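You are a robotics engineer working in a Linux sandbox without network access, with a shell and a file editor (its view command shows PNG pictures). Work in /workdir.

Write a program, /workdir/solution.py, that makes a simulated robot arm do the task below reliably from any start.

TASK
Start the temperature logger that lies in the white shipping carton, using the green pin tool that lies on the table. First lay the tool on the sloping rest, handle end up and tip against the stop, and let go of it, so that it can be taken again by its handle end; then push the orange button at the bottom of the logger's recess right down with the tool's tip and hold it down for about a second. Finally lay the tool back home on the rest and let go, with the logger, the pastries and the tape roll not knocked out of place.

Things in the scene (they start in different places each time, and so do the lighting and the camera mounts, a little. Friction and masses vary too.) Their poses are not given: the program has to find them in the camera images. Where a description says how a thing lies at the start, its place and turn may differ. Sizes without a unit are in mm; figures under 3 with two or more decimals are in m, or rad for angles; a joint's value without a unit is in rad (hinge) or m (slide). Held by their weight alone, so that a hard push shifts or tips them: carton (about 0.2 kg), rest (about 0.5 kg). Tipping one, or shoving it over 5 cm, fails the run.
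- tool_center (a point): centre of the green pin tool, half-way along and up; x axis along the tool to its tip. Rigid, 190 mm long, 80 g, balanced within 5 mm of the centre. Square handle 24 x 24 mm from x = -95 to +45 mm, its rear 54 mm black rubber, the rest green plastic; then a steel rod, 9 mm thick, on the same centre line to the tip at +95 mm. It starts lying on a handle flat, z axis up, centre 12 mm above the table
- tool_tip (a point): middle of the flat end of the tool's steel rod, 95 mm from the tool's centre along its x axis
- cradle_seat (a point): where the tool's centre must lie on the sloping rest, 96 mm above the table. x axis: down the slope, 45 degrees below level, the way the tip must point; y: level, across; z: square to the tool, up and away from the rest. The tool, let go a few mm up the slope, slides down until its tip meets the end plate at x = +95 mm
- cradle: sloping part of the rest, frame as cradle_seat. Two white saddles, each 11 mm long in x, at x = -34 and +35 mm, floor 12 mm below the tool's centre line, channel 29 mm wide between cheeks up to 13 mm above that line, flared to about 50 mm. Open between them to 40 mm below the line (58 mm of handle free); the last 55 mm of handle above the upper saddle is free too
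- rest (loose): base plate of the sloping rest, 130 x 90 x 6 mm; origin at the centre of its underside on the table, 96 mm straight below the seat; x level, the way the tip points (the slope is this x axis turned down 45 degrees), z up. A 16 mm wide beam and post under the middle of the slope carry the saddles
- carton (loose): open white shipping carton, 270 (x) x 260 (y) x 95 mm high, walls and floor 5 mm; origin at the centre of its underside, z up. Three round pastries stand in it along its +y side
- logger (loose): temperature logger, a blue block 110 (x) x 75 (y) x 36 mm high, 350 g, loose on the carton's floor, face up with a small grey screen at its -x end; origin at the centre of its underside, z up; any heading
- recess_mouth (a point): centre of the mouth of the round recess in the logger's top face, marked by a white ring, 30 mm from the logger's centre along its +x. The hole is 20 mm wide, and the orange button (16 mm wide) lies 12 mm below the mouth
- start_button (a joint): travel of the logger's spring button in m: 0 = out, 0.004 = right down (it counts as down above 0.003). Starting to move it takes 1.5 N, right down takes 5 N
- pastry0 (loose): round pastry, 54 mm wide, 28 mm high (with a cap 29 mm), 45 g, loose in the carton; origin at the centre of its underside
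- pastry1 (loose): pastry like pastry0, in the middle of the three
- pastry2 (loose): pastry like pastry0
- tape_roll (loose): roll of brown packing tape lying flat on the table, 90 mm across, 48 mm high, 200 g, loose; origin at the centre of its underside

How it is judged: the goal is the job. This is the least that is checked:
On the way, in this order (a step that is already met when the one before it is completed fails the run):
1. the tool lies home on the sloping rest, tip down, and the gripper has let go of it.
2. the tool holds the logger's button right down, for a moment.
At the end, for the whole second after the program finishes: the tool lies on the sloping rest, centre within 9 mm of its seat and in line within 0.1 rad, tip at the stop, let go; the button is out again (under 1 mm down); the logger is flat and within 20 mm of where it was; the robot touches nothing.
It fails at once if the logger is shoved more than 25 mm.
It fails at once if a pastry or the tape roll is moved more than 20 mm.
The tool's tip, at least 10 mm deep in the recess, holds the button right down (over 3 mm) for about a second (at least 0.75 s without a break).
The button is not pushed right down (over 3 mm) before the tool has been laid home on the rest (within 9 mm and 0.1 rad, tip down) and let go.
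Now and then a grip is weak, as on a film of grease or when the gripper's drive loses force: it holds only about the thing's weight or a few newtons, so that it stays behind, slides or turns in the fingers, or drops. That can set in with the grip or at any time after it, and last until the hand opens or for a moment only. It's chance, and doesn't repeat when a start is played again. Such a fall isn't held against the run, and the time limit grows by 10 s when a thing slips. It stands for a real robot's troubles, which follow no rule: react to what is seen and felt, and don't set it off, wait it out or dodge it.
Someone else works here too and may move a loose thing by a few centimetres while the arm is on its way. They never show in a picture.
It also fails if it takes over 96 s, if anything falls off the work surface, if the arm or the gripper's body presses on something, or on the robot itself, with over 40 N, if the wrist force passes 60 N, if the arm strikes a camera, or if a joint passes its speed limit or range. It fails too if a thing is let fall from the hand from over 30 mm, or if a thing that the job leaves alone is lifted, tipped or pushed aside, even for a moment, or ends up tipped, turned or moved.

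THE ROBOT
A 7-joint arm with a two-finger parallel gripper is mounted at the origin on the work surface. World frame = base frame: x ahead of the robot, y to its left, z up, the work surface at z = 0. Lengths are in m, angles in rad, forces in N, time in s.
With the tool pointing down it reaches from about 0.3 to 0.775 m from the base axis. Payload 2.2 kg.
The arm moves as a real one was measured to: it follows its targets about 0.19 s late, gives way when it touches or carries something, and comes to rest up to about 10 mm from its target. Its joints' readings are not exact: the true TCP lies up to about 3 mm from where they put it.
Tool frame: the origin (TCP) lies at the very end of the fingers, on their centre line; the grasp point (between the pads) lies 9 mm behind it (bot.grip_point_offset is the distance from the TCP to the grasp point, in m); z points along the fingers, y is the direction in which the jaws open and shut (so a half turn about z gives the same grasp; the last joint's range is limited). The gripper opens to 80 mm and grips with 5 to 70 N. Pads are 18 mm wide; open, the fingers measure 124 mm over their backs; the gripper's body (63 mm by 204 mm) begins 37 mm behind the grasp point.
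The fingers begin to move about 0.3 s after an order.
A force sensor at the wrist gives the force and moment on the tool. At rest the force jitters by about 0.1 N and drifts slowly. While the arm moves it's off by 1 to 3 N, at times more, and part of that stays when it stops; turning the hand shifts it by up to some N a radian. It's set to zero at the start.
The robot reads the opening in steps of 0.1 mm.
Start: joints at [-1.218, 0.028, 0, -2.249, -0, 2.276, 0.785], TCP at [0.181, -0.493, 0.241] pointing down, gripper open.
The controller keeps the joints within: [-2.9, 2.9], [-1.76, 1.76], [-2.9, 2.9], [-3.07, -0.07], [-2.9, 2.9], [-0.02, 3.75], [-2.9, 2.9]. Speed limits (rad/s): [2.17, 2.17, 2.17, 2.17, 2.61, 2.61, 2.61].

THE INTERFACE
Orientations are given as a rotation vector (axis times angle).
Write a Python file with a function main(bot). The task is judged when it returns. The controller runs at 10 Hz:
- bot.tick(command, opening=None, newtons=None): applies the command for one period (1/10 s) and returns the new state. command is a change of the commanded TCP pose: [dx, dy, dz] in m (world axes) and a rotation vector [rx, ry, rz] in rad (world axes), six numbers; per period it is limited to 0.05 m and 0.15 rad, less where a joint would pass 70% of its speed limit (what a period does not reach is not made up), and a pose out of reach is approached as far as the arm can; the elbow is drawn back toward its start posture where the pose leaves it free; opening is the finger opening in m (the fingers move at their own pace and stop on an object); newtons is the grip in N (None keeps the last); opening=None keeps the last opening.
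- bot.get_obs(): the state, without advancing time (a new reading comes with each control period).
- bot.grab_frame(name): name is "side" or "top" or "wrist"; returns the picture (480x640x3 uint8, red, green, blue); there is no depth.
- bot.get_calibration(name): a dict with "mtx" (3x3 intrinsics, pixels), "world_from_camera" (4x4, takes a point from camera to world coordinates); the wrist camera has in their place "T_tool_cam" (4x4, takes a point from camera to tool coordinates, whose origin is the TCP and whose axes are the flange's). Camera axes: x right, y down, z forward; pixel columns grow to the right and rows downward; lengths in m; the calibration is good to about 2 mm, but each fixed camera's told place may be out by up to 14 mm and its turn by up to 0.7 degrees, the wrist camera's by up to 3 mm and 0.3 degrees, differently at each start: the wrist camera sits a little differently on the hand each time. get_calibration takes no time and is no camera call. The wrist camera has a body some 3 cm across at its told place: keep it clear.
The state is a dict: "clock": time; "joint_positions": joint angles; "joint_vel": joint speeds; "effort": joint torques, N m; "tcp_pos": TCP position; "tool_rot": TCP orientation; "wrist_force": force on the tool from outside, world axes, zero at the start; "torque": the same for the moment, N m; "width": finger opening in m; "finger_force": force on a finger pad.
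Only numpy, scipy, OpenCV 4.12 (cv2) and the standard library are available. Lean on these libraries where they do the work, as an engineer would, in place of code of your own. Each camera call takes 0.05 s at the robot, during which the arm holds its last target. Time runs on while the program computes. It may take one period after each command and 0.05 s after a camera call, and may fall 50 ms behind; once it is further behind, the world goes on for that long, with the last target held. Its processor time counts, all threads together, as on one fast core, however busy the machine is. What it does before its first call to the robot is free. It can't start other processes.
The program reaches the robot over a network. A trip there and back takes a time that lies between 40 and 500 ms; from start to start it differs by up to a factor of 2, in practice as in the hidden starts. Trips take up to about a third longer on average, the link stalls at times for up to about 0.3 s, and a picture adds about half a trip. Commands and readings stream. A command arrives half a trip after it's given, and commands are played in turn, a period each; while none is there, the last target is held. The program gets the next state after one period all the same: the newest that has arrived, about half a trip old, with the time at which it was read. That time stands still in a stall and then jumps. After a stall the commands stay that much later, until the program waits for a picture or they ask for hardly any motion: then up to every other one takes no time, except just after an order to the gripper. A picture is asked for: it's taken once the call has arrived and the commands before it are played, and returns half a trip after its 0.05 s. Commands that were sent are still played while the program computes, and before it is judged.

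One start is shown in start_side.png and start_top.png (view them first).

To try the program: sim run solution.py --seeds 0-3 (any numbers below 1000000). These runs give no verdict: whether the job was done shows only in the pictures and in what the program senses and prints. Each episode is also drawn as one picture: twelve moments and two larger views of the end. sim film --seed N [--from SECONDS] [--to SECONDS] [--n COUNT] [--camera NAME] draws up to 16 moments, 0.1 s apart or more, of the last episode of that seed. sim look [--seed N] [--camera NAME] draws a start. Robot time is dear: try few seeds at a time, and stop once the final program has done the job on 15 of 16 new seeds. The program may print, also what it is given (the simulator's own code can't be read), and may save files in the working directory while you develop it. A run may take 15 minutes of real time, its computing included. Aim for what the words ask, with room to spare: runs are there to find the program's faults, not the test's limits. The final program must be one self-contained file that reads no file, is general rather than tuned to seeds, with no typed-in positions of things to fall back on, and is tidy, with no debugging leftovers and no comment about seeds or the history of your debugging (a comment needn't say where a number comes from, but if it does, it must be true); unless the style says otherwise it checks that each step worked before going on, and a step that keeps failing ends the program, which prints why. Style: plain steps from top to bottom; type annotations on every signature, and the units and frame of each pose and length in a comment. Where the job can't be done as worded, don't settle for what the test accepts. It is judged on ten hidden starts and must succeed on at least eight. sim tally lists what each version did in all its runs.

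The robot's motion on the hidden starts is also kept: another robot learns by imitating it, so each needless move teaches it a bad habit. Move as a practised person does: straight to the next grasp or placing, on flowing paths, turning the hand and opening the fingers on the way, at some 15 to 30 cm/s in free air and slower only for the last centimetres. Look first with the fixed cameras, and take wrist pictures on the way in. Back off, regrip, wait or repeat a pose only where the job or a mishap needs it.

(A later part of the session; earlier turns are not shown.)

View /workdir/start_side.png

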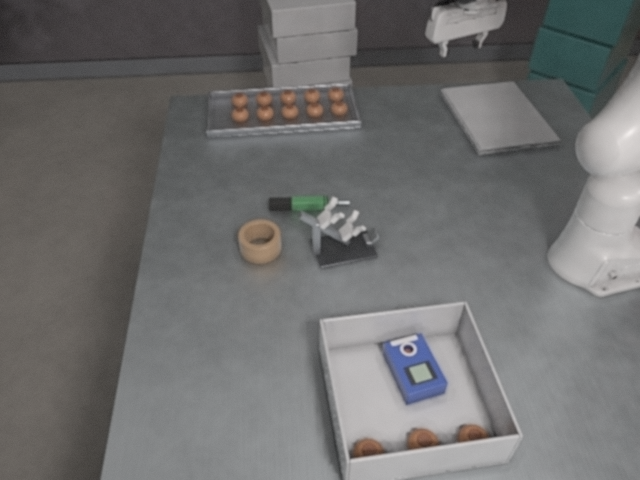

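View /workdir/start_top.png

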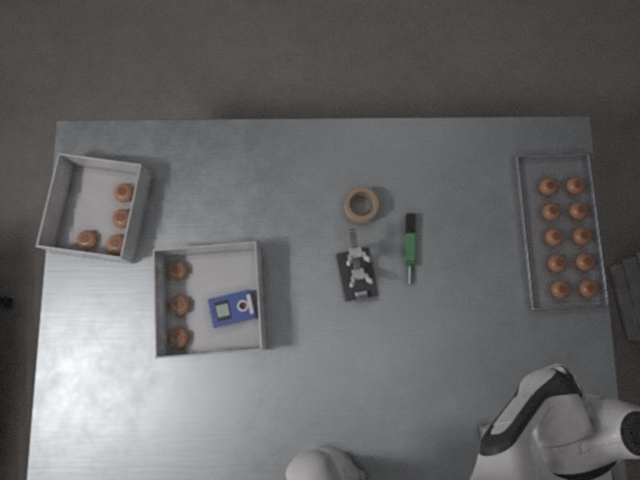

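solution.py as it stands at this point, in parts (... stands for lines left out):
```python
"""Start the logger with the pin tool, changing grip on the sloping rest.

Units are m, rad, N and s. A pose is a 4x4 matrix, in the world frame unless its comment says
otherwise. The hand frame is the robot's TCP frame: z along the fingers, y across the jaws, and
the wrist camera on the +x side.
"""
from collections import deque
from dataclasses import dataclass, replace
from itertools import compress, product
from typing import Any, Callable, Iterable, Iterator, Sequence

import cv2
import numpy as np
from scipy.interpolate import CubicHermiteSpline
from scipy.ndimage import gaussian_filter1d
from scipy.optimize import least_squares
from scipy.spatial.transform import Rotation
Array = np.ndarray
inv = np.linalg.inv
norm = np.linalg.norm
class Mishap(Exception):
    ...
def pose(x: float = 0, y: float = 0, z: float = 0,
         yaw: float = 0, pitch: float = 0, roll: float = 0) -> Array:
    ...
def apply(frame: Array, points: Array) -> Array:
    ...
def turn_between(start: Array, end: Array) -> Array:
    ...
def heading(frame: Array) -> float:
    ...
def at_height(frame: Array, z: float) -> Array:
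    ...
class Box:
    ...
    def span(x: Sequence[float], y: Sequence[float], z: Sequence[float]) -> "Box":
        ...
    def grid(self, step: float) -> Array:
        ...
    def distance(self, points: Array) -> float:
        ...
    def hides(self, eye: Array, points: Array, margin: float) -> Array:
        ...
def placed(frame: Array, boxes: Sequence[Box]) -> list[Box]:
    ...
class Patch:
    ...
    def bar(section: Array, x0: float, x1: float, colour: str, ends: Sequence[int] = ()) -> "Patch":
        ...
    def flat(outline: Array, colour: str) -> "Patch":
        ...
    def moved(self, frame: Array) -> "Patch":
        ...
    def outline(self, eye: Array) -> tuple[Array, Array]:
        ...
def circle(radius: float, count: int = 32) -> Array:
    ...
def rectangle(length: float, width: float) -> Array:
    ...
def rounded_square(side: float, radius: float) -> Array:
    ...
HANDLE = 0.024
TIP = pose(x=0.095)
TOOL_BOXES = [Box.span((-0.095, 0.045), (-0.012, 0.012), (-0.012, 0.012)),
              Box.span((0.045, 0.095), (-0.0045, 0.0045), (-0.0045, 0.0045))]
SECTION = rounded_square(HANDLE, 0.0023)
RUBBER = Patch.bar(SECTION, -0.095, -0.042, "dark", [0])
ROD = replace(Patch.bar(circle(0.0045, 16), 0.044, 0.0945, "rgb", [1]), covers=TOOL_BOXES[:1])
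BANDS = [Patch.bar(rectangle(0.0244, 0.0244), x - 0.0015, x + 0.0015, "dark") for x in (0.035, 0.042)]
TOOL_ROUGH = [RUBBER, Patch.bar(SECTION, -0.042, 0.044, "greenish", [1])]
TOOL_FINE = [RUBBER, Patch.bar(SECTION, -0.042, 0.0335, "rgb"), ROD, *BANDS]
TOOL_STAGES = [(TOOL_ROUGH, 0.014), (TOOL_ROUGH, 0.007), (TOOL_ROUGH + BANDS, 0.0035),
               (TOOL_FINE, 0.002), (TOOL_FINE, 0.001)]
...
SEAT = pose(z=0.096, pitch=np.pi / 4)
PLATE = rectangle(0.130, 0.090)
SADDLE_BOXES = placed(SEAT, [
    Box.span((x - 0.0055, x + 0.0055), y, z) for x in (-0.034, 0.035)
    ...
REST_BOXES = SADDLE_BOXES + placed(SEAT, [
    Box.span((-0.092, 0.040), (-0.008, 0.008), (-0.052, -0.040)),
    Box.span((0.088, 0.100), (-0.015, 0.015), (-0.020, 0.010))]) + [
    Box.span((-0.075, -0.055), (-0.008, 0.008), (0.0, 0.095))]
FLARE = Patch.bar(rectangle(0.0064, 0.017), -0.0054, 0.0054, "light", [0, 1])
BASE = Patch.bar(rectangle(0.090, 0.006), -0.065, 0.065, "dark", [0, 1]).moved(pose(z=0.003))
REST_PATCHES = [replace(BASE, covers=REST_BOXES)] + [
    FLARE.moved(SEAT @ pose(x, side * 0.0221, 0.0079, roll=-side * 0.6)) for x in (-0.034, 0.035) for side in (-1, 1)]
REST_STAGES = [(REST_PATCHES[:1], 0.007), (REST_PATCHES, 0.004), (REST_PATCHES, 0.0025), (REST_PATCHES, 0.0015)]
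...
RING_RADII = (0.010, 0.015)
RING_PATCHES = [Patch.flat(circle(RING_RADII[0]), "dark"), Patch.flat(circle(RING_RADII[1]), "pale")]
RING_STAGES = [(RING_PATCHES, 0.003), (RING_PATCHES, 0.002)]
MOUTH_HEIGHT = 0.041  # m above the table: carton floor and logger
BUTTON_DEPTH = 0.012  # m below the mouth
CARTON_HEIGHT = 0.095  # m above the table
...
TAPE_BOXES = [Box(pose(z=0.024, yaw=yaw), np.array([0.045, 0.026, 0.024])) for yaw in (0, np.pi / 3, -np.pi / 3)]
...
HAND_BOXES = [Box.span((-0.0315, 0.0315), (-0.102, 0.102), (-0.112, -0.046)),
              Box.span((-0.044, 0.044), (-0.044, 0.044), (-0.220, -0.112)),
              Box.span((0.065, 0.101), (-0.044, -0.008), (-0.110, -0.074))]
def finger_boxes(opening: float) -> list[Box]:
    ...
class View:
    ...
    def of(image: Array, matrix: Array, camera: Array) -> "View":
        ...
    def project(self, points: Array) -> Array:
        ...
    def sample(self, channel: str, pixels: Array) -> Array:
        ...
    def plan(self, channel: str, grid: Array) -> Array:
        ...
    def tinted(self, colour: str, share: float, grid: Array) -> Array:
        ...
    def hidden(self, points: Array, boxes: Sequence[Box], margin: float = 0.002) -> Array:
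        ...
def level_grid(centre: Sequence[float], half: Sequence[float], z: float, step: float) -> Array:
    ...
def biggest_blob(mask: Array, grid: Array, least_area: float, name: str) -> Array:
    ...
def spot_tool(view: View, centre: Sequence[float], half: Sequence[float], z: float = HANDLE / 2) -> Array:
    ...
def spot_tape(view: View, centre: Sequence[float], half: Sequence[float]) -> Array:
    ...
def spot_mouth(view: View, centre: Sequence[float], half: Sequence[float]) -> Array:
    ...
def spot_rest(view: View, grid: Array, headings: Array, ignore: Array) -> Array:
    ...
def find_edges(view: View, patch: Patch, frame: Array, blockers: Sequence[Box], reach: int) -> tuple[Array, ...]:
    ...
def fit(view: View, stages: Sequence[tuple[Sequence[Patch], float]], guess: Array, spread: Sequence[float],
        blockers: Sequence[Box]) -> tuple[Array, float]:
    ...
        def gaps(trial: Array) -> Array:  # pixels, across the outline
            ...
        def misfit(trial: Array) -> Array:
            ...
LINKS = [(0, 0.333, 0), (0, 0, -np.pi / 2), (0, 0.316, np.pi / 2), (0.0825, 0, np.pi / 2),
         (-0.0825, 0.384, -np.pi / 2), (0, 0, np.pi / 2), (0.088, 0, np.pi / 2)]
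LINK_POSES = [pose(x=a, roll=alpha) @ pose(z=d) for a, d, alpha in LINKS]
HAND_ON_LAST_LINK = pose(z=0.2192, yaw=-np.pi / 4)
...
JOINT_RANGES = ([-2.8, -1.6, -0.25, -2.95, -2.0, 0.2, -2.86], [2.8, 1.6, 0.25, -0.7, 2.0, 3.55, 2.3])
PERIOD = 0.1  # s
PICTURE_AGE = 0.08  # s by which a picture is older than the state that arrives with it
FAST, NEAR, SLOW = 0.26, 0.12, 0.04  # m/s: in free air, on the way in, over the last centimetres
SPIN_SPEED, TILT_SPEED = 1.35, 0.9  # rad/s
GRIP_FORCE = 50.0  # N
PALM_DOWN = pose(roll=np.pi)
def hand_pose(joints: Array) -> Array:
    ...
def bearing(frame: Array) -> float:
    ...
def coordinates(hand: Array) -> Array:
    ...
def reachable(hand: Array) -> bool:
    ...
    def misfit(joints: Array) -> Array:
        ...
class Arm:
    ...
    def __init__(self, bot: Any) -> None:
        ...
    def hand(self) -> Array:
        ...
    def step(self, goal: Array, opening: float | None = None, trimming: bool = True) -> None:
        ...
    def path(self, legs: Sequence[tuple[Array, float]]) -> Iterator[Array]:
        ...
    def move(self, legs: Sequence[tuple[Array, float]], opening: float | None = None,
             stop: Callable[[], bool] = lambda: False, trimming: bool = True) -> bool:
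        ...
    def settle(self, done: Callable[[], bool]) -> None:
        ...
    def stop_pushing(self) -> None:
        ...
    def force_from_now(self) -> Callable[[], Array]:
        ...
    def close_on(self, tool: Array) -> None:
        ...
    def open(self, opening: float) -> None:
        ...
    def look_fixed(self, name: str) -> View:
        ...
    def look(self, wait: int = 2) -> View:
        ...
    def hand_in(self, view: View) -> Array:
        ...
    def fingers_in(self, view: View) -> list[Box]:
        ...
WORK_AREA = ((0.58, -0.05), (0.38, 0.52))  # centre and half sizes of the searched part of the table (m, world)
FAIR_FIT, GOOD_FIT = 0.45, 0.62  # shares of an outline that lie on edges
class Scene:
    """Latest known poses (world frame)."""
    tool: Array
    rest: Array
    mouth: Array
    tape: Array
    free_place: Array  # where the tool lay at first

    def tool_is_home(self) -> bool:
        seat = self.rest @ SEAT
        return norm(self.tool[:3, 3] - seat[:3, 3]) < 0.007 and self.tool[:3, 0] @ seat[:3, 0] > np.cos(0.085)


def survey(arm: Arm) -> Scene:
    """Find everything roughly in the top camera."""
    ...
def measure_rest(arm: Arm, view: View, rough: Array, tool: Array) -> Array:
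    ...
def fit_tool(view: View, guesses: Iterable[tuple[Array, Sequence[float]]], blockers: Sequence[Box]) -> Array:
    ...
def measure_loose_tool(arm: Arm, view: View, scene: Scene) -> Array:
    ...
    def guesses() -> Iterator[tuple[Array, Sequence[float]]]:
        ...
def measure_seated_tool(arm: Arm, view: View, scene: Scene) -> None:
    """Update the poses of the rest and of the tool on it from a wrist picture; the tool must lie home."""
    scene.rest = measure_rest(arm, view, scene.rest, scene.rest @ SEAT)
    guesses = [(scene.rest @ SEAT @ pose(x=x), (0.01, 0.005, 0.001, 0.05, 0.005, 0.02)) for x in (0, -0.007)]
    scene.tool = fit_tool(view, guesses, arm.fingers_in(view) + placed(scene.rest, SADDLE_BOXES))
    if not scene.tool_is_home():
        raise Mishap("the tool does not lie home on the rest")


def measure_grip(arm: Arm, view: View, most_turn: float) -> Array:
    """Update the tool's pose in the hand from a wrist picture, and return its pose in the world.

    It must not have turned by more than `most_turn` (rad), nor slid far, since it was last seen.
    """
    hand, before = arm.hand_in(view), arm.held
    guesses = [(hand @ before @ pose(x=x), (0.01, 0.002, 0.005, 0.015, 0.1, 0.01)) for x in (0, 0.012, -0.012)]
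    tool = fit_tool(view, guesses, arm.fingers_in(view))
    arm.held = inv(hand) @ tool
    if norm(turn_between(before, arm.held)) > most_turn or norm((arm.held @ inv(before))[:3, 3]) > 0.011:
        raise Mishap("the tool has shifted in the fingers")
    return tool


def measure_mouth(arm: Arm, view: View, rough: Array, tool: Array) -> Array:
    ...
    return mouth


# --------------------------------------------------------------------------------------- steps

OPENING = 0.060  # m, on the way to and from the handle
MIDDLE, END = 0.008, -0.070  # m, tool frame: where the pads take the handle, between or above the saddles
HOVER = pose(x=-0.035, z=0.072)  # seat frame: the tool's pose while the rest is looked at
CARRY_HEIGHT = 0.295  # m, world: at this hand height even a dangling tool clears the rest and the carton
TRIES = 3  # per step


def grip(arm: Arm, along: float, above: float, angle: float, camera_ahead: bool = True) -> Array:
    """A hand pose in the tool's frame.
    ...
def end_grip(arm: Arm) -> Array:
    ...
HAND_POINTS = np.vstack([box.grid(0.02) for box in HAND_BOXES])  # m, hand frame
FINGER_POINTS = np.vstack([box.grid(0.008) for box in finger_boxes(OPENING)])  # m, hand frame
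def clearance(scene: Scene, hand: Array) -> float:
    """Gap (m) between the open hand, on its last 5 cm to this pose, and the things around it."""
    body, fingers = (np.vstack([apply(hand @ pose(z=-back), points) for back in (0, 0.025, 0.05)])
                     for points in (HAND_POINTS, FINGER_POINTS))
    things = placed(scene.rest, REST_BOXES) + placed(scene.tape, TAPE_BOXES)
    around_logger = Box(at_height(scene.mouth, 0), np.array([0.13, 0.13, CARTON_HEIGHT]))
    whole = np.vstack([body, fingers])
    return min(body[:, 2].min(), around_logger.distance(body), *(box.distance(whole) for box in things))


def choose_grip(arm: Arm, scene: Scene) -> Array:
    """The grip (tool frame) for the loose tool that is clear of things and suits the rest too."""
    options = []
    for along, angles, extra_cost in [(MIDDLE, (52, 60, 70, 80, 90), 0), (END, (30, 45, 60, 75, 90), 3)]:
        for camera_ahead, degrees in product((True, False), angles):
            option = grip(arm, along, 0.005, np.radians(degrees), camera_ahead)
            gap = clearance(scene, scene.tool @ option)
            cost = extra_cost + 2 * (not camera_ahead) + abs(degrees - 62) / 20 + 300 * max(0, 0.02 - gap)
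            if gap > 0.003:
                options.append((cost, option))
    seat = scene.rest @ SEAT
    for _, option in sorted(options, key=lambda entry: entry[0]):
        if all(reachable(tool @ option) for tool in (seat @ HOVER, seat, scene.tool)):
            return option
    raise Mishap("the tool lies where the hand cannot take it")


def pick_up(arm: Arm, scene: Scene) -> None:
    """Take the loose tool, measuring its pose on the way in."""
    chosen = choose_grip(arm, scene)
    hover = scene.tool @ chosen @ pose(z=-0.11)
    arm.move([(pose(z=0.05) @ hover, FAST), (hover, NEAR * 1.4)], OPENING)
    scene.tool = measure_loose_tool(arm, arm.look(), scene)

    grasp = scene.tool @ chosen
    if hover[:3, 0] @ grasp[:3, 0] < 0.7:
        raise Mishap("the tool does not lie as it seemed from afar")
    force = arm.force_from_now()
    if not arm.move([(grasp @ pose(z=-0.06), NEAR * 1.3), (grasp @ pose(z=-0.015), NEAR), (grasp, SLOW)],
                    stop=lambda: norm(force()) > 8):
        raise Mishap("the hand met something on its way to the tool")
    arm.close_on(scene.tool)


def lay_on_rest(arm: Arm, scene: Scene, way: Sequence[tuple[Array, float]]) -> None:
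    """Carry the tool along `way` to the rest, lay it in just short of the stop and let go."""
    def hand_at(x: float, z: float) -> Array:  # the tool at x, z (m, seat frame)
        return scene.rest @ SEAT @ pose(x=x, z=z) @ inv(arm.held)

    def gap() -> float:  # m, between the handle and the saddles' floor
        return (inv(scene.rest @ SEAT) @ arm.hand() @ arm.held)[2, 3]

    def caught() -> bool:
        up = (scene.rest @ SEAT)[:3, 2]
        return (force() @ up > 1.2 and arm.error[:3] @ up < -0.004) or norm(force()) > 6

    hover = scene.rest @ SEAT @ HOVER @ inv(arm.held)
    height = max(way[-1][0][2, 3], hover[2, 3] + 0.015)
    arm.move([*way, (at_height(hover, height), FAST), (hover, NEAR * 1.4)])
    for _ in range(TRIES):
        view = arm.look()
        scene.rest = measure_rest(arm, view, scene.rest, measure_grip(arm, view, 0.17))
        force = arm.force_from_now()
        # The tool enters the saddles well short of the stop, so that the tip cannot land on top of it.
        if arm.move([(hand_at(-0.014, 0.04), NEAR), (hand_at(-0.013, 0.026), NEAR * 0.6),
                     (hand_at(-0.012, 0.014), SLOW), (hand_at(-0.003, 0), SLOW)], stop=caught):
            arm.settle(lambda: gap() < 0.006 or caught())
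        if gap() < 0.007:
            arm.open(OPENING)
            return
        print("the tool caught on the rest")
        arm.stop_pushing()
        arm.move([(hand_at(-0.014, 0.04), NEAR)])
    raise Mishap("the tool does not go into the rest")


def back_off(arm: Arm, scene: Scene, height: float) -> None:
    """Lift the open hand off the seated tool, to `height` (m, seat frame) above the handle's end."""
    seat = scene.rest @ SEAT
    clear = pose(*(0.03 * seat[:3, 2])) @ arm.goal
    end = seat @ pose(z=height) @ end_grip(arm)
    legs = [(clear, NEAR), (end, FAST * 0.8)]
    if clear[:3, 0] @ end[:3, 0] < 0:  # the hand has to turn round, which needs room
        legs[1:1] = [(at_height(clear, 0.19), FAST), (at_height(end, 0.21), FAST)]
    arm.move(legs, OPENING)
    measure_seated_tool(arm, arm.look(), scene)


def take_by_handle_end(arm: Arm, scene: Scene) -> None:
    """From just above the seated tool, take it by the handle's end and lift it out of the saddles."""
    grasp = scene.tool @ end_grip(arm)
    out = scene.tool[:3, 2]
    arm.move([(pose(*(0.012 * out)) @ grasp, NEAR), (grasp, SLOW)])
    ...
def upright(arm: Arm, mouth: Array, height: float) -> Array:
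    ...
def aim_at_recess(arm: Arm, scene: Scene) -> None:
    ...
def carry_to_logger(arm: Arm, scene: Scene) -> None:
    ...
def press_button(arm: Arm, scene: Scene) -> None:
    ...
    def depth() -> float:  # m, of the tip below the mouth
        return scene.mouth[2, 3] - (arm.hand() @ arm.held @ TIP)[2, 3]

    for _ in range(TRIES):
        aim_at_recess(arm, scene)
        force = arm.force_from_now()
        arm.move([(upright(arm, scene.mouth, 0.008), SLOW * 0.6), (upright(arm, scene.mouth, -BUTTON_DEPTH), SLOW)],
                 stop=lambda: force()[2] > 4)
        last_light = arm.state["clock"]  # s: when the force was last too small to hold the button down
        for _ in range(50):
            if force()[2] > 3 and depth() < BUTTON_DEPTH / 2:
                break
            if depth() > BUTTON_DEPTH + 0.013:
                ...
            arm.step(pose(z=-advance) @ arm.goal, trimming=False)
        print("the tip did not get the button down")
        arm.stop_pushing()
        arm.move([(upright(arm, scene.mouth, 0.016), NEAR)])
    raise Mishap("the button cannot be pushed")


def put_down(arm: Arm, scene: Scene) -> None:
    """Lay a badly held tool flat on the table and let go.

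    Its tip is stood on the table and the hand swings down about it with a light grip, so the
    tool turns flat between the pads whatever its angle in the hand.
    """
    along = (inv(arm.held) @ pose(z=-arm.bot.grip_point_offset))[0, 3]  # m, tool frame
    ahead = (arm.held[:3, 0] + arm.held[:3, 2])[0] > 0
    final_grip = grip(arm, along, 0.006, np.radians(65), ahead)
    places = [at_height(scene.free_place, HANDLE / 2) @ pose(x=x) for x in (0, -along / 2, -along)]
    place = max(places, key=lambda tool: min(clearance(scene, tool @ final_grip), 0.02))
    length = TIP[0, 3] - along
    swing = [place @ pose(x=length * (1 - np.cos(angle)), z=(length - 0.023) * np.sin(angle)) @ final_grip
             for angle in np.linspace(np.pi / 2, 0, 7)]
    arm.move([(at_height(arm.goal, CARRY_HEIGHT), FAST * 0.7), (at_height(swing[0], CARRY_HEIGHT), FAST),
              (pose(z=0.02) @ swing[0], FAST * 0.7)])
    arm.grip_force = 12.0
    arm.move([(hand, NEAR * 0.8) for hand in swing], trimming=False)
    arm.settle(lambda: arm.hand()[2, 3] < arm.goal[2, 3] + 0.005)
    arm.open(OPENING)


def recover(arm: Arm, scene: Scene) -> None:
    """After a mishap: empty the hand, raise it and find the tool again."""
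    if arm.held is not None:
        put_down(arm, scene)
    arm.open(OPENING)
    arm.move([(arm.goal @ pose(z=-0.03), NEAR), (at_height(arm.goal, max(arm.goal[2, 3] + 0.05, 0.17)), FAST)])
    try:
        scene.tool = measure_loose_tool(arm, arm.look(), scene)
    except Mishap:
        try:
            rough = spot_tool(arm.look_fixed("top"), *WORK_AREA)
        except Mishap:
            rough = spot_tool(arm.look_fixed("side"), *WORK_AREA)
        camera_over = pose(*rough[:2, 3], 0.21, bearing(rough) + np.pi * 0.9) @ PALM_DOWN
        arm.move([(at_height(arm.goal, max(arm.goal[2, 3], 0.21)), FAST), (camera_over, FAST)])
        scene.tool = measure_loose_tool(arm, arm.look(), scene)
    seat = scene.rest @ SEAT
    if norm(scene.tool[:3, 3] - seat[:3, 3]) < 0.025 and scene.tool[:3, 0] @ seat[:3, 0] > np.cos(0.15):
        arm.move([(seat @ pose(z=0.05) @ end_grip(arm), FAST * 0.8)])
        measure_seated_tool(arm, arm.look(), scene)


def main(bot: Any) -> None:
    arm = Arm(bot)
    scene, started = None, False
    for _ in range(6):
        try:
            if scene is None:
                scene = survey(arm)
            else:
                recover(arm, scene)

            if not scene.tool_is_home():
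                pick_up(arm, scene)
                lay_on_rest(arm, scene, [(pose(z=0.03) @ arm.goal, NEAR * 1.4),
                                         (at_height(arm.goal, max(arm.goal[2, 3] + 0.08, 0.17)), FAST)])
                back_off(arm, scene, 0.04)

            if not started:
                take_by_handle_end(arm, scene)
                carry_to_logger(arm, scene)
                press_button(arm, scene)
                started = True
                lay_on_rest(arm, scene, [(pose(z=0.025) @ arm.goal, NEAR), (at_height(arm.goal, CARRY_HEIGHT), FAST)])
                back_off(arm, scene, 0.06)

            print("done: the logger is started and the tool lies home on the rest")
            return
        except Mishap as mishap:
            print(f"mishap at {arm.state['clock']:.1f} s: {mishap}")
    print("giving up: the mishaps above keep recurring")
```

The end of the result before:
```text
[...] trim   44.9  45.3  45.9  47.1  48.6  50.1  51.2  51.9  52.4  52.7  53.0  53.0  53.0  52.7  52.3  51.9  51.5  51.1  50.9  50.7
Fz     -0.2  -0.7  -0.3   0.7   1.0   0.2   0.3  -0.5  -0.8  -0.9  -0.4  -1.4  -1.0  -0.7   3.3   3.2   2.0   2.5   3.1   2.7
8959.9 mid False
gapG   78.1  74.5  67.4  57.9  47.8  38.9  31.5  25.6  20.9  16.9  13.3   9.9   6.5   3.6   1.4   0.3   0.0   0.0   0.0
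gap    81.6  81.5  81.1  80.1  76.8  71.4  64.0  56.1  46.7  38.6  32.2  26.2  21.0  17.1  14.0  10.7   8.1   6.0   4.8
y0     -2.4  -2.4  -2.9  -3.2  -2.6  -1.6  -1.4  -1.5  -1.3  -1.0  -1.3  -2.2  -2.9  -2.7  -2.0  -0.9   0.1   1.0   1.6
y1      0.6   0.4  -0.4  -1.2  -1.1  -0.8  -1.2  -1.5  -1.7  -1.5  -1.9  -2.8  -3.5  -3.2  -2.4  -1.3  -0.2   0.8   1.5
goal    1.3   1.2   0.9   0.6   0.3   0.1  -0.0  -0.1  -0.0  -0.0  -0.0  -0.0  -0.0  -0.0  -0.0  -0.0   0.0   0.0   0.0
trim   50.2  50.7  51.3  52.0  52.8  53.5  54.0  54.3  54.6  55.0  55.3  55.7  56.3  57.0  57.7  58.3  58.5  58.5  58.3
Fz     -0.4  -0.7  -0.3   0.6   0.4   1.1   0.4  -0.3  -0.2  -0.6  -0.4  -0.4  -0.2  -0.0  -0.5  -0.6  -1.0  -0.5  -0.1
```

```bash
cd /workdir && cat > an6.py <<'E'
import pickle,glob,sys,numpy as np,solution as S
from scipy.signal import lfilter
runs=[]
for f in sorted(glob.glob('data/r*.pkl'))[5:]:
    d=pickle.load(open(f,'rb'));ev=d['extra'][0];G=d['extra'][1];L=d['log']
    for k,(i,n) in enumerate(ev):
        if n!='measure_grip':continue
        last=[m for a,m in ev[:k] if m in('lay_on_rest','take_by_handle_end','carry_to_logger','press_button')][-1]
        if last!='lay_on_rest':continue
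        e=min([a for a,m in ev[k+1:] if m in('open','look','recover')]+[len(L)])
        if e-i<15:continue
        j0=i+np.argmin([G[j][0][2,3] for j in range(i,e)]);g=G[j0][0];yaw=S.heading(g);ahead=abs(yaw)>1.5;yaw=yaw if ahead else yaw+np.pi;R=(S.pose(yaw=yaw)@S.SEAT)[:3,:3]
        end=g[2,3]>.12
        pts=g[:3,3]+np.outer([.103,.034] if end else [.025,-.044],R[:,0]);loc=S.apply(S.inv(g),pts).mean(0);pt=pts.mean(0)
        rows=[]
        for j in range(i,e):
            o=L[j][3];H=S.hand_pose(o['joint_positions']);p=(S.apply(H,loc)-pt)@R*1e3;T=G[j][0].copy();tr=G[j][1];pg=(S.apply(T,loc)-pt)@R*1e3
            T[:3,:3]=S.Rotation.from_rotvec(tr[3:]).as_matrix()@T[:3,:3];T[:3,3]+=tr[:3];pu=(S.apply(T,loc)-pt)@R*1e3
            rows.append((p[2],p[1],pg[1],pu[1],pg[2]))
        r=np.array(rows)
        if r[0,0]>55:runs.append(r)
print(len(runs))
w=np.array([0,0,.15,.3,.3,.15,.1])
def delay(u):return np.convolve(np.r_[[u[0]]*6,u],w,'valid')
def sim(r,ki,kp,smith,sched=True):
    d=r[:,1]-delay(r[:,3]);gd=delay(r[:,2]);tr=r[0,3]-r[0,2];U=[r[0,3]]*7;Tr=[tr]*7;p=0;Y=[]
    sp=np.abs(np.gradient(delay(r[:,4])))/100
    for t in range(len(r)):
        U.append(r[t,2]+tr+p);Tr.append(tr+p);y=np.dot(w,U[::-1][:7])+d[t];Y.append(y);e=gd[t]-y
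        s=np.interp(sp[t],[.06,.12],[1,.5])
        if smith:tr+=ki*s*(e-(tr-np.dot(w,Tr[::-1][:7])))
        else:tr+=ki*s*e
        p=kp*e
    Y=np.array(Y);m=(r[:,0]<15)&(r[:,0]>8);return np.abs(Y[m]).max()
for a in [(.24,0,0),(.18,0,0),(.12,0,0),(.24,.3,0),(.18,.3,0),(.24,.5,0),(.18,.5,0),(.3,.5,0),(.5,0,1),(.8,0,1),(1,0,1),(.5,.3,1)]:
    e=np.array([sim(r,*a) for r in runs]);print(a,np.sqrt((e**2).mean()).round(2),np.sort(e)[-4:].round(1))
E
python an6.py
```

```text
17
(0.24, 0, 0) 1.98 [2.4 2.8 3.3 5.1]
(0.18, 0, 0) 2.2 [2.8 3.3 4.  5.3]
(0.12, 0, 0) 2.85 [3.9 4.3 5.1 6.1]
(0.24, 0.3, 0) 2.17 [2.6 3.2 3.5 4.4]
(0.18, 0.3, 0) 2.25 [2.9 3.7 3.8 5. ]
(0.24, 0.5, 0) 2.37 [2.8 3.7 3.8 4. ]
(0.18, 0.5, 0) 2.41 [3.1 3.6 3.9 4.9]
(0.3, 0.5, 0) 2.72 [3.6 3.9 4.  5.2]
(0.5, 0, 1) 2.27 [2.9 3.6 4.  5.2]
(0.8, 0, 1) 2.18 [2.5 3.4 3.8 4.9]
(1, 0, 1) 2.15 [2.4 3.3 3.8 4.8]
(0.5, 0.3, 1) 2.23 [2.5 3.4 3.5 4.8]
```

```bash
cd /workdir && cat off1.py; python off1.py 2>&1 | grep -v ' fit ' | head -60
```

View /workdir/start_top.png

```text
import pickle,glob,time,numpy as np,solution as S
np.set_printoptions(precision=3,suppress=True,linewidth=170)
class B:
    grip_point_offset=.0088
    def __init__(s,d):s.d=d
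    def get_obs(s):return s.d['obs']
    def get_calibration(s,n):return s.d[n+'_cal']
    def grab_frame(s,n):return s.d[n]
for f in sorted(glob.glob('data/s*.pkl')):
    a=S.Arm(B(pickle.load(open(f,'rb'))));t=time.process_time();sc=S.survey(a);t1=time.process_time()
    try:g=S.choose_grip(a,sc)
    except S.Mishap as e: print(e);continue
    pts=np.vstack([b.grid(.01) for b in S.HAND_BOXES]);gap=[min(b.distance(S.apply(sc.tool@g,pts)) for b in bs) for bs in (S.placed(sc.rest,S.REST_BOXES),S.placed(sc.tape,S.TAPE_BOXES))]
    eg=S.end_grip(a)
    print(sc.tool[:2,3],round(np.degrees(S.heading(sc.tool))%360),sc.rest[:2,3],round(np.degrees(S.heading(sc.rest))%360),sc.mouth[:2,3],sc.tape[:2,3],'grip',g[0,3].round(3),np.degrees(np.arccos(g[0,2])).round(),g[0,0]>0,np.array(gap),S.reachable(sc.rest@S.SEAT@eg),round(t1-t,2),round(time.process_time()-t1,2))
[ 0.631 -0.236] 205 [ 0.45  -0.165] 180 [0.542 0.218] [ 0.78  -0.102] grip 0.013 52.0 True [0.055 0.054] True 0.12 0.1
[ 0.562 -0.311] 98 [ 0.41 -0.07] 195 [0.655 0.2  ] [ 0.74  -0.098] grip 0.012 60.0 False [0.212 0.153] True 0.11 0.12
[ 0.534 -0.226] 170 [ 0.61  -0.085] 185 [0.526 0.209] [ 0.74  -0.186] grip 0.012 60.0 True [0.011 0.082] True 0.11 0.08
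[ 0.621 -0.291] 170 [ 0.56 -0.1 ] 175 [0.563 0.156] [ 0.752 -0.166] grip 0.012 60.0 True [0.071 0.021] True 0.11 0.08
[ 0.544 -0.336] 187 [ 0.575 -0.01 ] 170 [0.536 0.209] [ 0.748 -0.15 ] grip 0.012 60.0 True [0.181 0.12 ] True 0.11 0.08
[ 0.488 -0.398] 186 [ 0.48  -0.055] 165 [0.5   0.261] [ 0.748 -0.19 ] grip 0.012 60.0 True [0.198 0.177] True 0.11 0.08
[ 0.49  -0.244] 186 [ 0.485 -0.055] 180 [0.556 0.216] [ 0.704 -0.146] grip 0.012 60.0 True [0.053 0.1  ] True 0.1 0.08
[ 0.517 -0.274] 122 [ 0.665 -0.095] 175 [0.523 0.155] [ 0.88  -0.106] grip 0.012 60.0 True [0.088 0.242] True 0.11 0.08
[ 0.553 -0.301] 206 [ 0.395 -0.17 ] 165 [0.44  0.237] [ 0.712 -0.11 ] grip 0.012 60.0 True [0.028 0.113] True 0.1 0.08
[ 0.482 -0.375] 133 [ 0.62 -0.02] 190 [0.631 0.253] [ 0.744 -0.15 ] grip 0.012 60.0 True [0.24  0.193] True 0.1 0.07
[ 0.551 -0.26 ] 171 [ 0.455 -0.165] 190 [0.562 0.205] [ 0.74 -0.15] grip 0.012 60.0 False [0.02  0.058] True 0.11 0.09
[ 0.375 -0.403] 159 [ 0.535 -0.035] 180 [0.564 0.162] [ 0.7   -0.198] grip 0.012 60.0 True [0.256 0.212] True 0.11 0.07
```

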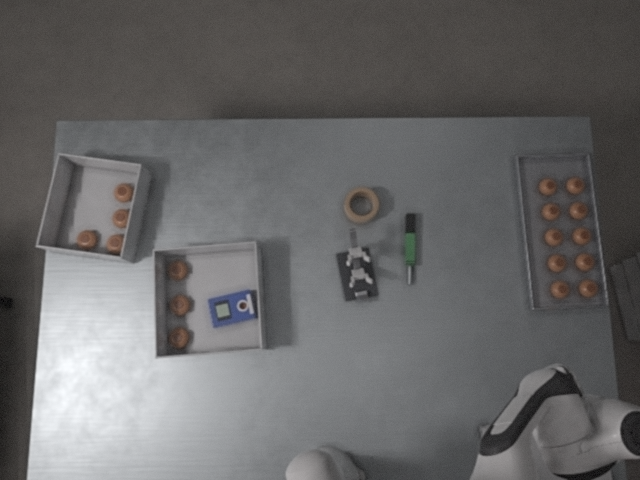

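```bash
cd /workdir && cat > off11.py <<'E'
import numpy as np,solution as S
from scipy.optimize import least_squares
np.set_printoptions(precision=2,suppress=True,linewidth=170)
class A:
    class bot:grip_point_offset=.0088
def ik(h,lim):
    def m(q):
        e=S.hand_pose(q)-h;return np.r_[e[:3,3],.2*e[:3,:3].ravel(),.001*q[2]]
    r=least_squares(m,[S.bearing(h),.3,0,-2.2,0,2.4,-2.5],bounds=([-3,-1.7,-2.9,-3.07,-2.9,0,lim],[3,1.7,2.9,0,2.9,3.75,3]));return r.x
for x,y,hd in[(.455,-.165,190),(.41,-.07,195),(.395,-.17,180),(.39,-.17,195),(.45,-.17,195),(.52,-.17,195),(.6,-.17,195),(.39,-.1,195)]:
    seat=S.pose(x,y,0,np.radians(hd))@S.SEAT;g=S.end_grip(A)
    print(x,y,hd)
    for nm,h in[('seat',seat@g),('hover',seat@S.HOVER@g),('high',S.at_height(seat@S.HOVER@g,.295)),('mid',seat@S.grip(A,.008,.005,1.05))]:
        print('  ',nm,ik(h,-4),ik(h,-2.9))
E
python off11.py
```

```text
0.455 -0.165 190
   seat [-0.27  0.32  0.   -2.11 -0.14  2.19 -2.71] [-0.27  0.32  0.   -2.11 -0.14  2.19 -2.71]
   hover [-0.29  0.13  0.   -2.15 -0.13  2.05 -2.74] [-0.29  0.13  0.   -2.15 -0.13  2.05 -2.74]
   high [-0.28  0.03  0.   -2.06 -0.12  1.85 -2.77] [-0.28  0.03  0.   -2.06 -0.12  1.85 -2.77]
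   mid [-0.28  0.23  0.   -2.56  0.8   2.98 -3.58] [-1.06  0.29  0.62 -2.61 -0.11  3.06 -2.9 ]
0.41 -0.07 195
   seat [-0.1   0.16  0.   -2.34 -0.12  2.26 -2.63] [-0.1   0.16  0.   -2.34 -0.12  2.26 -2.63]
   hover [-0.11 -0.04  0.   -2.38 -0.11  2.09 -2.66] [-0.11 -0.04 -0.   -2.38 -0.11  2.09 -2.66]
   high [-0.11 -0.16  0.   -2.28 -0.1   1.87 -2.68] [-0.11 -0.16 -0.   -2.28 -0.1   1.87 -2.68]
   mid [-0.02  0.12  0.   -2.73  1.1   3.06 -3.73] [-1.21  0.21  0.83 -2.81 -0.54  3.16 -2.48]
0.395 -0.17 180
   seat [-0.34  0.2   0.   -2.29 -0.11  2.24 -2.62] [-0.34  0.2   0.   -2.29 -0.11  2.24 -2.62]
   hover [-0.35 -0.    0.   -2.33 -0.1   2.08 -2.65] [-0.35 -0.    0.   -2.33 -0.1   2.08 -2.65]
   high [-0.35 -0.11  0.   -2.23 -0.09  1.87 -2.67] [-0.35 -0.11 -0.   -2.23 -0.09  1.87 -2.67]
   mid [-0.27  0.15  0.   -2.7   1.03  3.06 -3.65] [-1.21  0.18  0.74 -2.79  0.06  3.16 -2.9 ]
0.39 -0.17 195
   seat [-0.3   0.16  0.   -2.35 -0.18  2.28 -2.79] [-0.3   0.16  0.   -2.35 -0.18  2.28 -2.79]
   hover [-0.33 -0.04 -0.   -2.38 -0.17  2.11 -2.84] [-0.33 -0.04 -0.   -2.38 -0.17  2.11 -2.84]
   high [-0.32 -0.15  0.   -2.28 -0.15  1.9  -2.87] [-0.32 -0.15 -0.   -2.28 -0.15  1.9  -2.87]
   mid [-0.32  0.13  0.   -2.7   0.99  2.97 -3.91] [-1.59  0.27  0.99 -2.77 -0.36  3.08 -2.9 ]
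0.45 -0.17 195
   seat [-0.27  0.3   0.   -2.14 -0.16  2.21 -2.77] [-0.27  0.3   0.   -2.14 -0.16  2.21 -2.77]
   hover [-0.29  0.12  0.   -2.18 -0.15  2.07 -2.82] [-0.29  0.12  0.   -2.18 -0.15  2.07 -2.82]
   high [-0.28  0.01  0.   -2.08 -0.14  1.87 -2.85] [-0.28  0.01  0.   -2.08 -0.14  1.87 -2.85]
   mid [-0.3   0.23  0.   -2.55  0.81  2.95 -3.7 ] [-1.24  0.32  0.74 -2.61 -0.26  3.03 -2.9 ]
0.52 -0.17 195
   seat [-0.24  0.47  0.   -1.86 -0.14  2.1  -2.77] [-0.24  0.47  0.   -1.86 -0.14  2.1  -2.77]
   hover [-0.25  0.3   0.   -1.92 -0.14  1.99 -2.8 ] [-0.25  0.3   0.   -1.92 -0.14  1.99 -2.8 ]
   high [-0.25  0.21  0.   -1.82 -0.13  1.8  -2.82] [-0.25  0.21  0.   -1.82 -0.13  1.8  -2.82]
   mid [-0.29  0.35  0.   -2.37  0.6   2.9  -3.48] [-0.94  0.41  0.54 -2.4  -0.18  2.95 -2.9 ]
0.6 -0.17 195
   seat [-0.21  0.7   0.   -1.48 -0.13  1.94 -2.77] [-0.21  0.7   0.   -1.48 -0.13  1.94 -2.77]
   hover [-0.22  0.53  0.   -1.56 -0.13  1.85 -2.79] [-0.22  0.53  0.   -1.56 -0.13  1.85 -2.79]
   high [-0.22  0.47  0.   -1.44 -0.12  1.68 -2.81] [-0.22  0.47  0.   -1.44 -0.12  1.68 -2.81]
   mid [-0.27  0.49  0.   -2.12  0.42  2.81 -3.28] [-0.7   0.53  0.38 -2.13 -0.11  2.84 -2.9 ]
0.39 -0.1 195
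   seat [-0.16  0.13  0.   -2.4  -0.14  2.28 -2.68] [-0.16  0.13  0.   -2.4  -0.14  2.28 -2.68]
   hover [-0.18 -0.09  0.   -2.43 -0.13  2.1  -2.72] [-0.18 -0.09 -0.   -2.43 -0.13  2.1  -2.72]
   high [-0.18 -0.21  0.   -2.33 -0.12  1.88 -2.75] [-0.18 -0.21 -0.   -2.33 -0.12  1.88 -2.75]
   mid [-0.11  0.1   0.   -2.75  1.14  3.04 -3.86] [-1.48  0.23  0.97 -2.82 -0.69  3.14 -2.47]
```

```bash
cd /workdir && cat > an7.py <<'E'
import pickle,glob,numpy as np
np.set_printoptions(precision=1,suppress=True,linewidth=200)
for f in sorted(glob.glob('data/r*.pkl')):
    d=pickle.load(open(f,'rb'));ev=d['extra'][0];L=d['log'];out=[]
    for k,(i,n) in enumerate(ev):
        if n=='lay_on_rest':
            e=[a for a,m in ev[k+1:] if m in('look','recover')][0];F=np.array([l[3]['wrist_force'] for l in L[i+10:e]])
            if len(F):out.append((np.linalg.norm(F,axis=1).max(),F[:,2].max()))
    print(f,np.array(out).ravel(), 'ff min',min([l[3]['finger_force'] for l in L if .02<l[3]['width']<.0245 and l[1] in(None,0)] or [0]))
E
python an7.py
```

```text
data/r1799217792.2.pkl [3.  2.1 3.7 1.2] ff min 49.187039135686064
data/r1799218147.7.pkl [4.5 2.4] ff min 0.7193727890717128
data/r1799218148.1.pkl [3.4 2. ] ff min 49.70622346299933
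data/r1799218159.5.pkl [4.1 2.6 3.6 1.9] ff min 49.63212796719745
data/r1799218161.3.pkl [3.3 0.2 3.7 2. ] ff min 48.87731356349832
data/r1799218761.5.pkl [3.3 0.9 3.2 0.9] ff min 49.73910432541743
data/r1799218764.0.pkl [2.6 0.8 3.  0.7] ff min 49.598754392936826
data/r1799218764.4.pkl [2.6 2.  3.6 1. ] ff min 15.218041241168976
data/r1799218765.1.pkl [3.6 2.1 2.1 1.5] ff min 0.23731290464638732
data/r1799218909.4.pkl [3.7 1.4 3.7 1.6] ff min 49.52855050563812
data/r1799218909.6.pkl [3.3 0.7 3.3 0.8] ff min 38.07210445404053
data/r1799218913.0.pkl [3.6 1.9 3.1 1.6] ff min 15.8549103140831
data/r1799218959.9.pkl [2.7 1.6 3.1 2.  3.4 2.6 2.5 1.3 0.9 0.5] ff min 4.772665724158287
```

```bash
cd /workdir && cp solution.py v3.py && cat > edit.py <<'E'
s=open('solution.py').read()
def between(a,b,new):
    global s
    i=s.index(a);j=s.index(b,i) if b else len(s);s=s[:i]+new+s[j:]
def rep(a,b):
    global s
    assert s.count(a)==1,a;s=s.replace(a,b)

between('def lay_on_rest(','def back_off(','''def over_seat(arm: Arm, scene: Scene, x: float, z: float) -> Array:
    """Hand pose that holds the tool in line with its seat, its centre at x, z (m, seat frame)."""
    return scene.rest @ SEAT @ pose(x=x, z=z) @ inv(arm.held)


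def carry_to_rest(arm: Arm, scene: Scene, way: Sequence[tuple[Array, float]]) -> None:
    """Carry the tool along `way`, in (hand pose, speed in m/s) legs, and on to just above the rest."""
    def bumped() -> bool:  # a tool that has swung down in the fingers would meet the rest
        return norm(arm.state["wrist_force"]) > 8 and norm(arm.hand()[:2, 3] - hover[:2, 3]) < 0.08

    hover = over_seat(arm, scene, *HOVER)
    height = max(way[-1][0][2, 3], hover[2, 3] + 0.015)
    if not arm.move([*way, (at_height(hover, height), FAST), (hover, NEAR * 1.4)], stop=bumped):
        raise Mishap("the tool met something above the rest")


def lower_into_saddles(arm: Arm, scene: Scene) -> bool:
    """Lower the tool between the saddles' cheeks; False if it catches on one.

    It enters well short of the stop, so that the tip cannot land on top of that.
    """
    seat = scene.rest @ SEAT
    path = arm.path([(over_seat(arm, scene, x, z), speed) for x, z, speed in [
        (-0.014, 0.040, NEAR), (-0.013, 0.026, NEAR * 0.5), (-0.012, 0.010, SLOW * 0.7), (-0.003, 0.001, SLOW)]])
    goal, gap = next(path), np.inf
    free_pushes = deque([arm.state["wrist_force"] @ seat[:3, 2]], maxlen=4)  # N, along the seat's z
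    for count in range(45):
        arm.step(goal)
        tool, planned = (inv(seat) @ hand @ arm.held for hand in (arm.hand(), goal))  # seat frame
        last_gap, gap = gap, tool[2, 3]  # m, between the handle and the saddles' floor
        push = arm.state["wrist_force"] @ seat[:3, 2]
        if gap > 0.019 and push - np.mean(free_pushes) < 4:
            free_pushes.append(push)
        elif push - np.mean(free_pushes) > 1.6:
            arm.stop_pushing()
            return gap < 0.007 and last_gap < 0.011  # any higher, it is not the floor that pushes back
        if gap < 0.005:
            return True
        off_line = abs(tool[1, 3]) + 0.035 * abs(tool[1, 0])  # m, sideways, at the worse saddle
        if not (off_line > 0.002 and 0.014 < planned[2, 3] < 0.018 and count < 22):  # enter only when in line
            goal = next(path, goal)
    return False


def lay_on_rest(arm: Arm, scene: Scene) -> None:
    """From just above the rest, measure it and the tool, lay the tool in and let go."""
    for _ in range(TRIES):
        view = arm.look()
        tool = measure_grip(arm, view, 0.17)
        try:
            scene.rest = measure_rest(arm, view, scene.rest, tool)
        except Mishap as mishap:
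            print(f"{mishap}: looking past the handle")
            arm.move([(over_seat(arm, scene, *HOVER) @ pose(y=0.04), NEAR)])
            continue
        if lower_into_saddles(arm, scene):
            arm.open(OPENING)
            return
        print("the tool caught on the rest")
        arm.move([(over_seat(arm, scene, -0.014, 0.04), NEAR)])
    raise Mishap("the tool does not go into the rest")


''')
rep('HOVER = pose(x=-0.035, z=0.072)  # seat frame: the tool\'s pose while the rest is looked at',
    'HOVER = (-0.035, 0.072)  # m, seat frame: x and z of the tool while the rest is looked at')
rep('(seat @ HOVER, seat, scene.tool)','(seat @ pose(x=HOVER[0], z=HOVER[1]), seat, scene.tool)')
rep('''    arm.move([(pose(z=0.05) @ hover, FAST), (hover, NEAR * 1.4)], OPENING)
''','''    arch = min(0.05, 0.3 * norm(hover[:2, 3] - arm.goal[:2, 3]) + 0.05 * norm(turn_between(arm.goal, hover)))  # m
    arm.move([(pose(z=arch) @ hover, FAST), (hover, NEAR * 1.4)], OPENING)
''')
rep('''on it from a wrist picture; the tool must lie home."""''','''on it from a wrist picture."""''')
rep('''    if not scene.tool_is_home():
        raise Mishap("the tool does not lie home on the rest")


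def measure_grip''','''

def measure_grip''')
rep('''    arm.move(legs, OPENING)
    measure_seated_tool(arm, arm.look(), scene)
''','''    arm.move(legs, OPENING)
    measure_seated_tool(arm, arm.look(), scene)
    if not scene.tool_is_home():
        raise Mishap("the tool does not lie home on the rest")
''')
rep('[:3, 3]) > 0.011:','[:3, 3]) > 0.013:')
rep('BUTTON_DEPTH + 0.013','BUTTON_DEPTH + 0.02')
between('def put_down(',None,'''def put_down(arm: Arm, scene: Scene) -> None:
    """Lay a badly held tool flat on the table, near where it lay at first and pointing at the robot.

    Its tip is stood on the table and the hand swings down about it with a light grip, so the
    tool turns flat between the pads whatever its angle in the hand.
    """
    def room(tool: Array) -> float:  # m, around the tool at this pose and the hand on it
        points = apply(tool, np.vstack([box.grid(0.02) for box in TOOL_BOXES]))
        return min(0.03, clearance(scene, tool @ final_grip), *(box.distance(points) for box in scene.obstacles()))

    along = (inv(arm.held) @ pose(z=-arm.bot.grip_point_offset))[0, 3]  # m, tool frame: where the pads are
    camera_ahead = (arm.held[:3, 0] + arm.held[:3, 2])[0] > 0
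    final_grip = grip(arm, along, 0.006, np.radians(65), camera_ahead)
    middle = pose(*scene.free_place[:2, 3], HANDLE / 2, bearing(scene.free_place) + np.pi)
    place = max((middle @ pose(x, y) for y in (0, 0.04, -0.04) for x in (0, 0.04, -0.04)), key=room)
    length = TIP[0, 3] - along  # m, from the pads to the tip
    swing = [place @ pose(x=length * (1 - np.cos(angle)), z=0.002 + (length - 0.025) * np.sin(angle)) @ final_grip
             for angle in np.linspace(np.pi / 2, 0, 7)]
    height = CARRY_HEIGHT - 0.165 + length
    arm.move([(at_height(arm.goal, max(arm.goal[2, 3], height)), FAST * 0.7), (at_height(swing[0], height), FAST),
              (pose(z=0.02) @ swing[0], FAST * 0.7)])
    arm.grip_force = 12.0
    arm.move([(hand, NEAR * 0.8) for hand in swing], trimming=False)
    arm.settle(lambda: arm.hand()[2, 3] < arm.goal[2, 3] + 0.005)


def find_tool(arm: Arm, scene: Scene) -> Array:
    """The pose of the loose tool: seen from where the hand is, or else from above where a fixed camera shows it."""
    with suppress(Mishap):
        return measure_loose_tool(arm, arm.look(), scene)
    try:
        rough = spot_tool(arm.look_fixed("top"), *WORK_AREA)
    except Mishap:
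        rough = spot_tool(arm.look_fixed("side"), *WORK_AREA)
    above = pose(*rough[:2, 3], 0.21, bearing(rough) + np.pi * 0.9) @ PALM_DOWN
    arm.move([(at_height(arm.goal, max(arm.goal[2, 3], 0.21)), FAST), (above, FAST)])
    return measure_loose_tool(arm, arm.look(), scene)


def recover(arm: Arm, scene: Scene) -> None:
    """After a mishap: empty the hand, draw it back and find the tool again."""
    if arm.held is not None:
        put_down(arm, scene)
    arm.open(OPENING)
    if arm.goal[2, 3] < 0.19:
        arm.move([(arm.goal @ pose(z=-0.03), NEAR), (arm.goal @ pose(z=-0.1), FAST)])
    scene.tool = find_tool(arm, scene)
    seat = scene.rest @ SEAT
    if norm(scene.tool[:3, 3] - seat[:3, 3]) < 0.025 and scene.tool[:3, 0] @ seat[:3, 0] > np.cos(0.15):
        back_off(arm, scene, 0.05)


def main(bot: Any) -> None:
    arm = Arm(bot)
    scene, started = None, False
    mishaps: Counter[str] = Counter()
    while True:
        try:
            if scene is None:
                scene = survey(arm)
            else:
                recover(arm, scene)

            if not scene.tool_is_home():
                pick_up(arm, scene)
                carry_to_rest(arm, scene, [(pose(z=0.03) @ arm.goal, NEAR * 1.4),
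                                           (at_height(arm.goal, max(arm.goal[2, 3] + 0.08, 0.17)), FAST)])
                lay_on_rest(arm, scene)
                back_off(arm, scene, 0.04)
                check_tool_is_home(scene)

            if not started:
                take_by_handle_end(arm, scene)
                carry_to_logger(arm, scene)
                press_button(arm, scene)
                started = True
                carry_to_rest(arm, scene, [(pose(z=0.025) @ arm.goal, NEAR), (at_height(arm.goal, CARRY_HEIGHT), FAST)])
                lay_on_rest(arm, scene)
                back_off(arm, scene, 0.06)
                check_tool_is_home(scene)

            print(f"done at {arm.state['clock']:.1f} s: the logger is started and the tool lies home on the rest")
            return
        except Mishap as mishap:
            print(f"mishap at {arm.state['clock']:.1f} s: {mishap}")
            mishaps[str(mishap)] += 1
            if mishaps[str(mishap)] == TRIES:
                print(f"giving up after {TRIES} tries: {mishap}")
                return
''')
rep('''    measure_seated_tool(arm, arm.look(), scene)
    if not scene.tool_is_home():
        raise Mishap("the tool does not lie home on the rest")
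''','''    measure_seated_tool(arm, arm.look(), scene)


def check_tool_is_home(scene: Scene) -> None:
    """Raise a mishap unless the tool was last seen home on the rest."""
    if not scene.tool_is_home():
        raise Mishap("the tool does not lie home on the rest")
''')
rep('from collections import deque\n','from collections import Counter, deque\nfrom contextlib import suppress\n')
rep('''    def tool_is_home(self) -> bool:
''','''    def obstacles(self) -> list[Box]:
        """The rest and the tape roll (world frame)."""
        return placed(self.rest, REST_BOXES) + placed(self.tape, TAPE_BOXES)

    def tool_is_home(self) -> bool:
        """Whether the tool lies in its seat, tip at the stop."""
''')
rep('''    things = placed(scene.rest, REST_BOXES) + placed(scene.tape, TAPE_BOXES)
''','')
rep('for box in things))','for box in scene.obstacles()))')
open('solution.py','w').write(s)
E
python edit.py && grep -n "def back_off" -A14 solution.py
```

```text
843:def back_off(arm: Arm, scene: Scene, height: float) -> None:
844-    """Lift the open hand off the seated tool, to `height` (m, seat frame) above the handle's end."""
845-    seat = scene.rest @ SEAT
846-    clear = pose(*(0.03 * seat[:3, 2])) @ arm.goal
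847-    end = seat @ pose(z=height) @ end_grip(arm)
848-    legs = [(clear, NEAR), (end, FAST * 0.8)]
849-    if clear[:3, 0] @ end[:3, 0] < 0:  # the hand has to turn round, which needs room
850-        legs[1:1] = [(at_height(clear, 0.19), FAST), (at_height(end, 0.21), FAST)]
851-    arm.move(legs, OPENING)
852-    measure_seated_tool(arm, arm.look(), scene)
853-
854-
855-def check_tool_is_home(scene: Scene) -> None:
856-    """Raise a mishap unless the tool was last seen home on the rest."""
857-    if not scene.tool_is_home():
```

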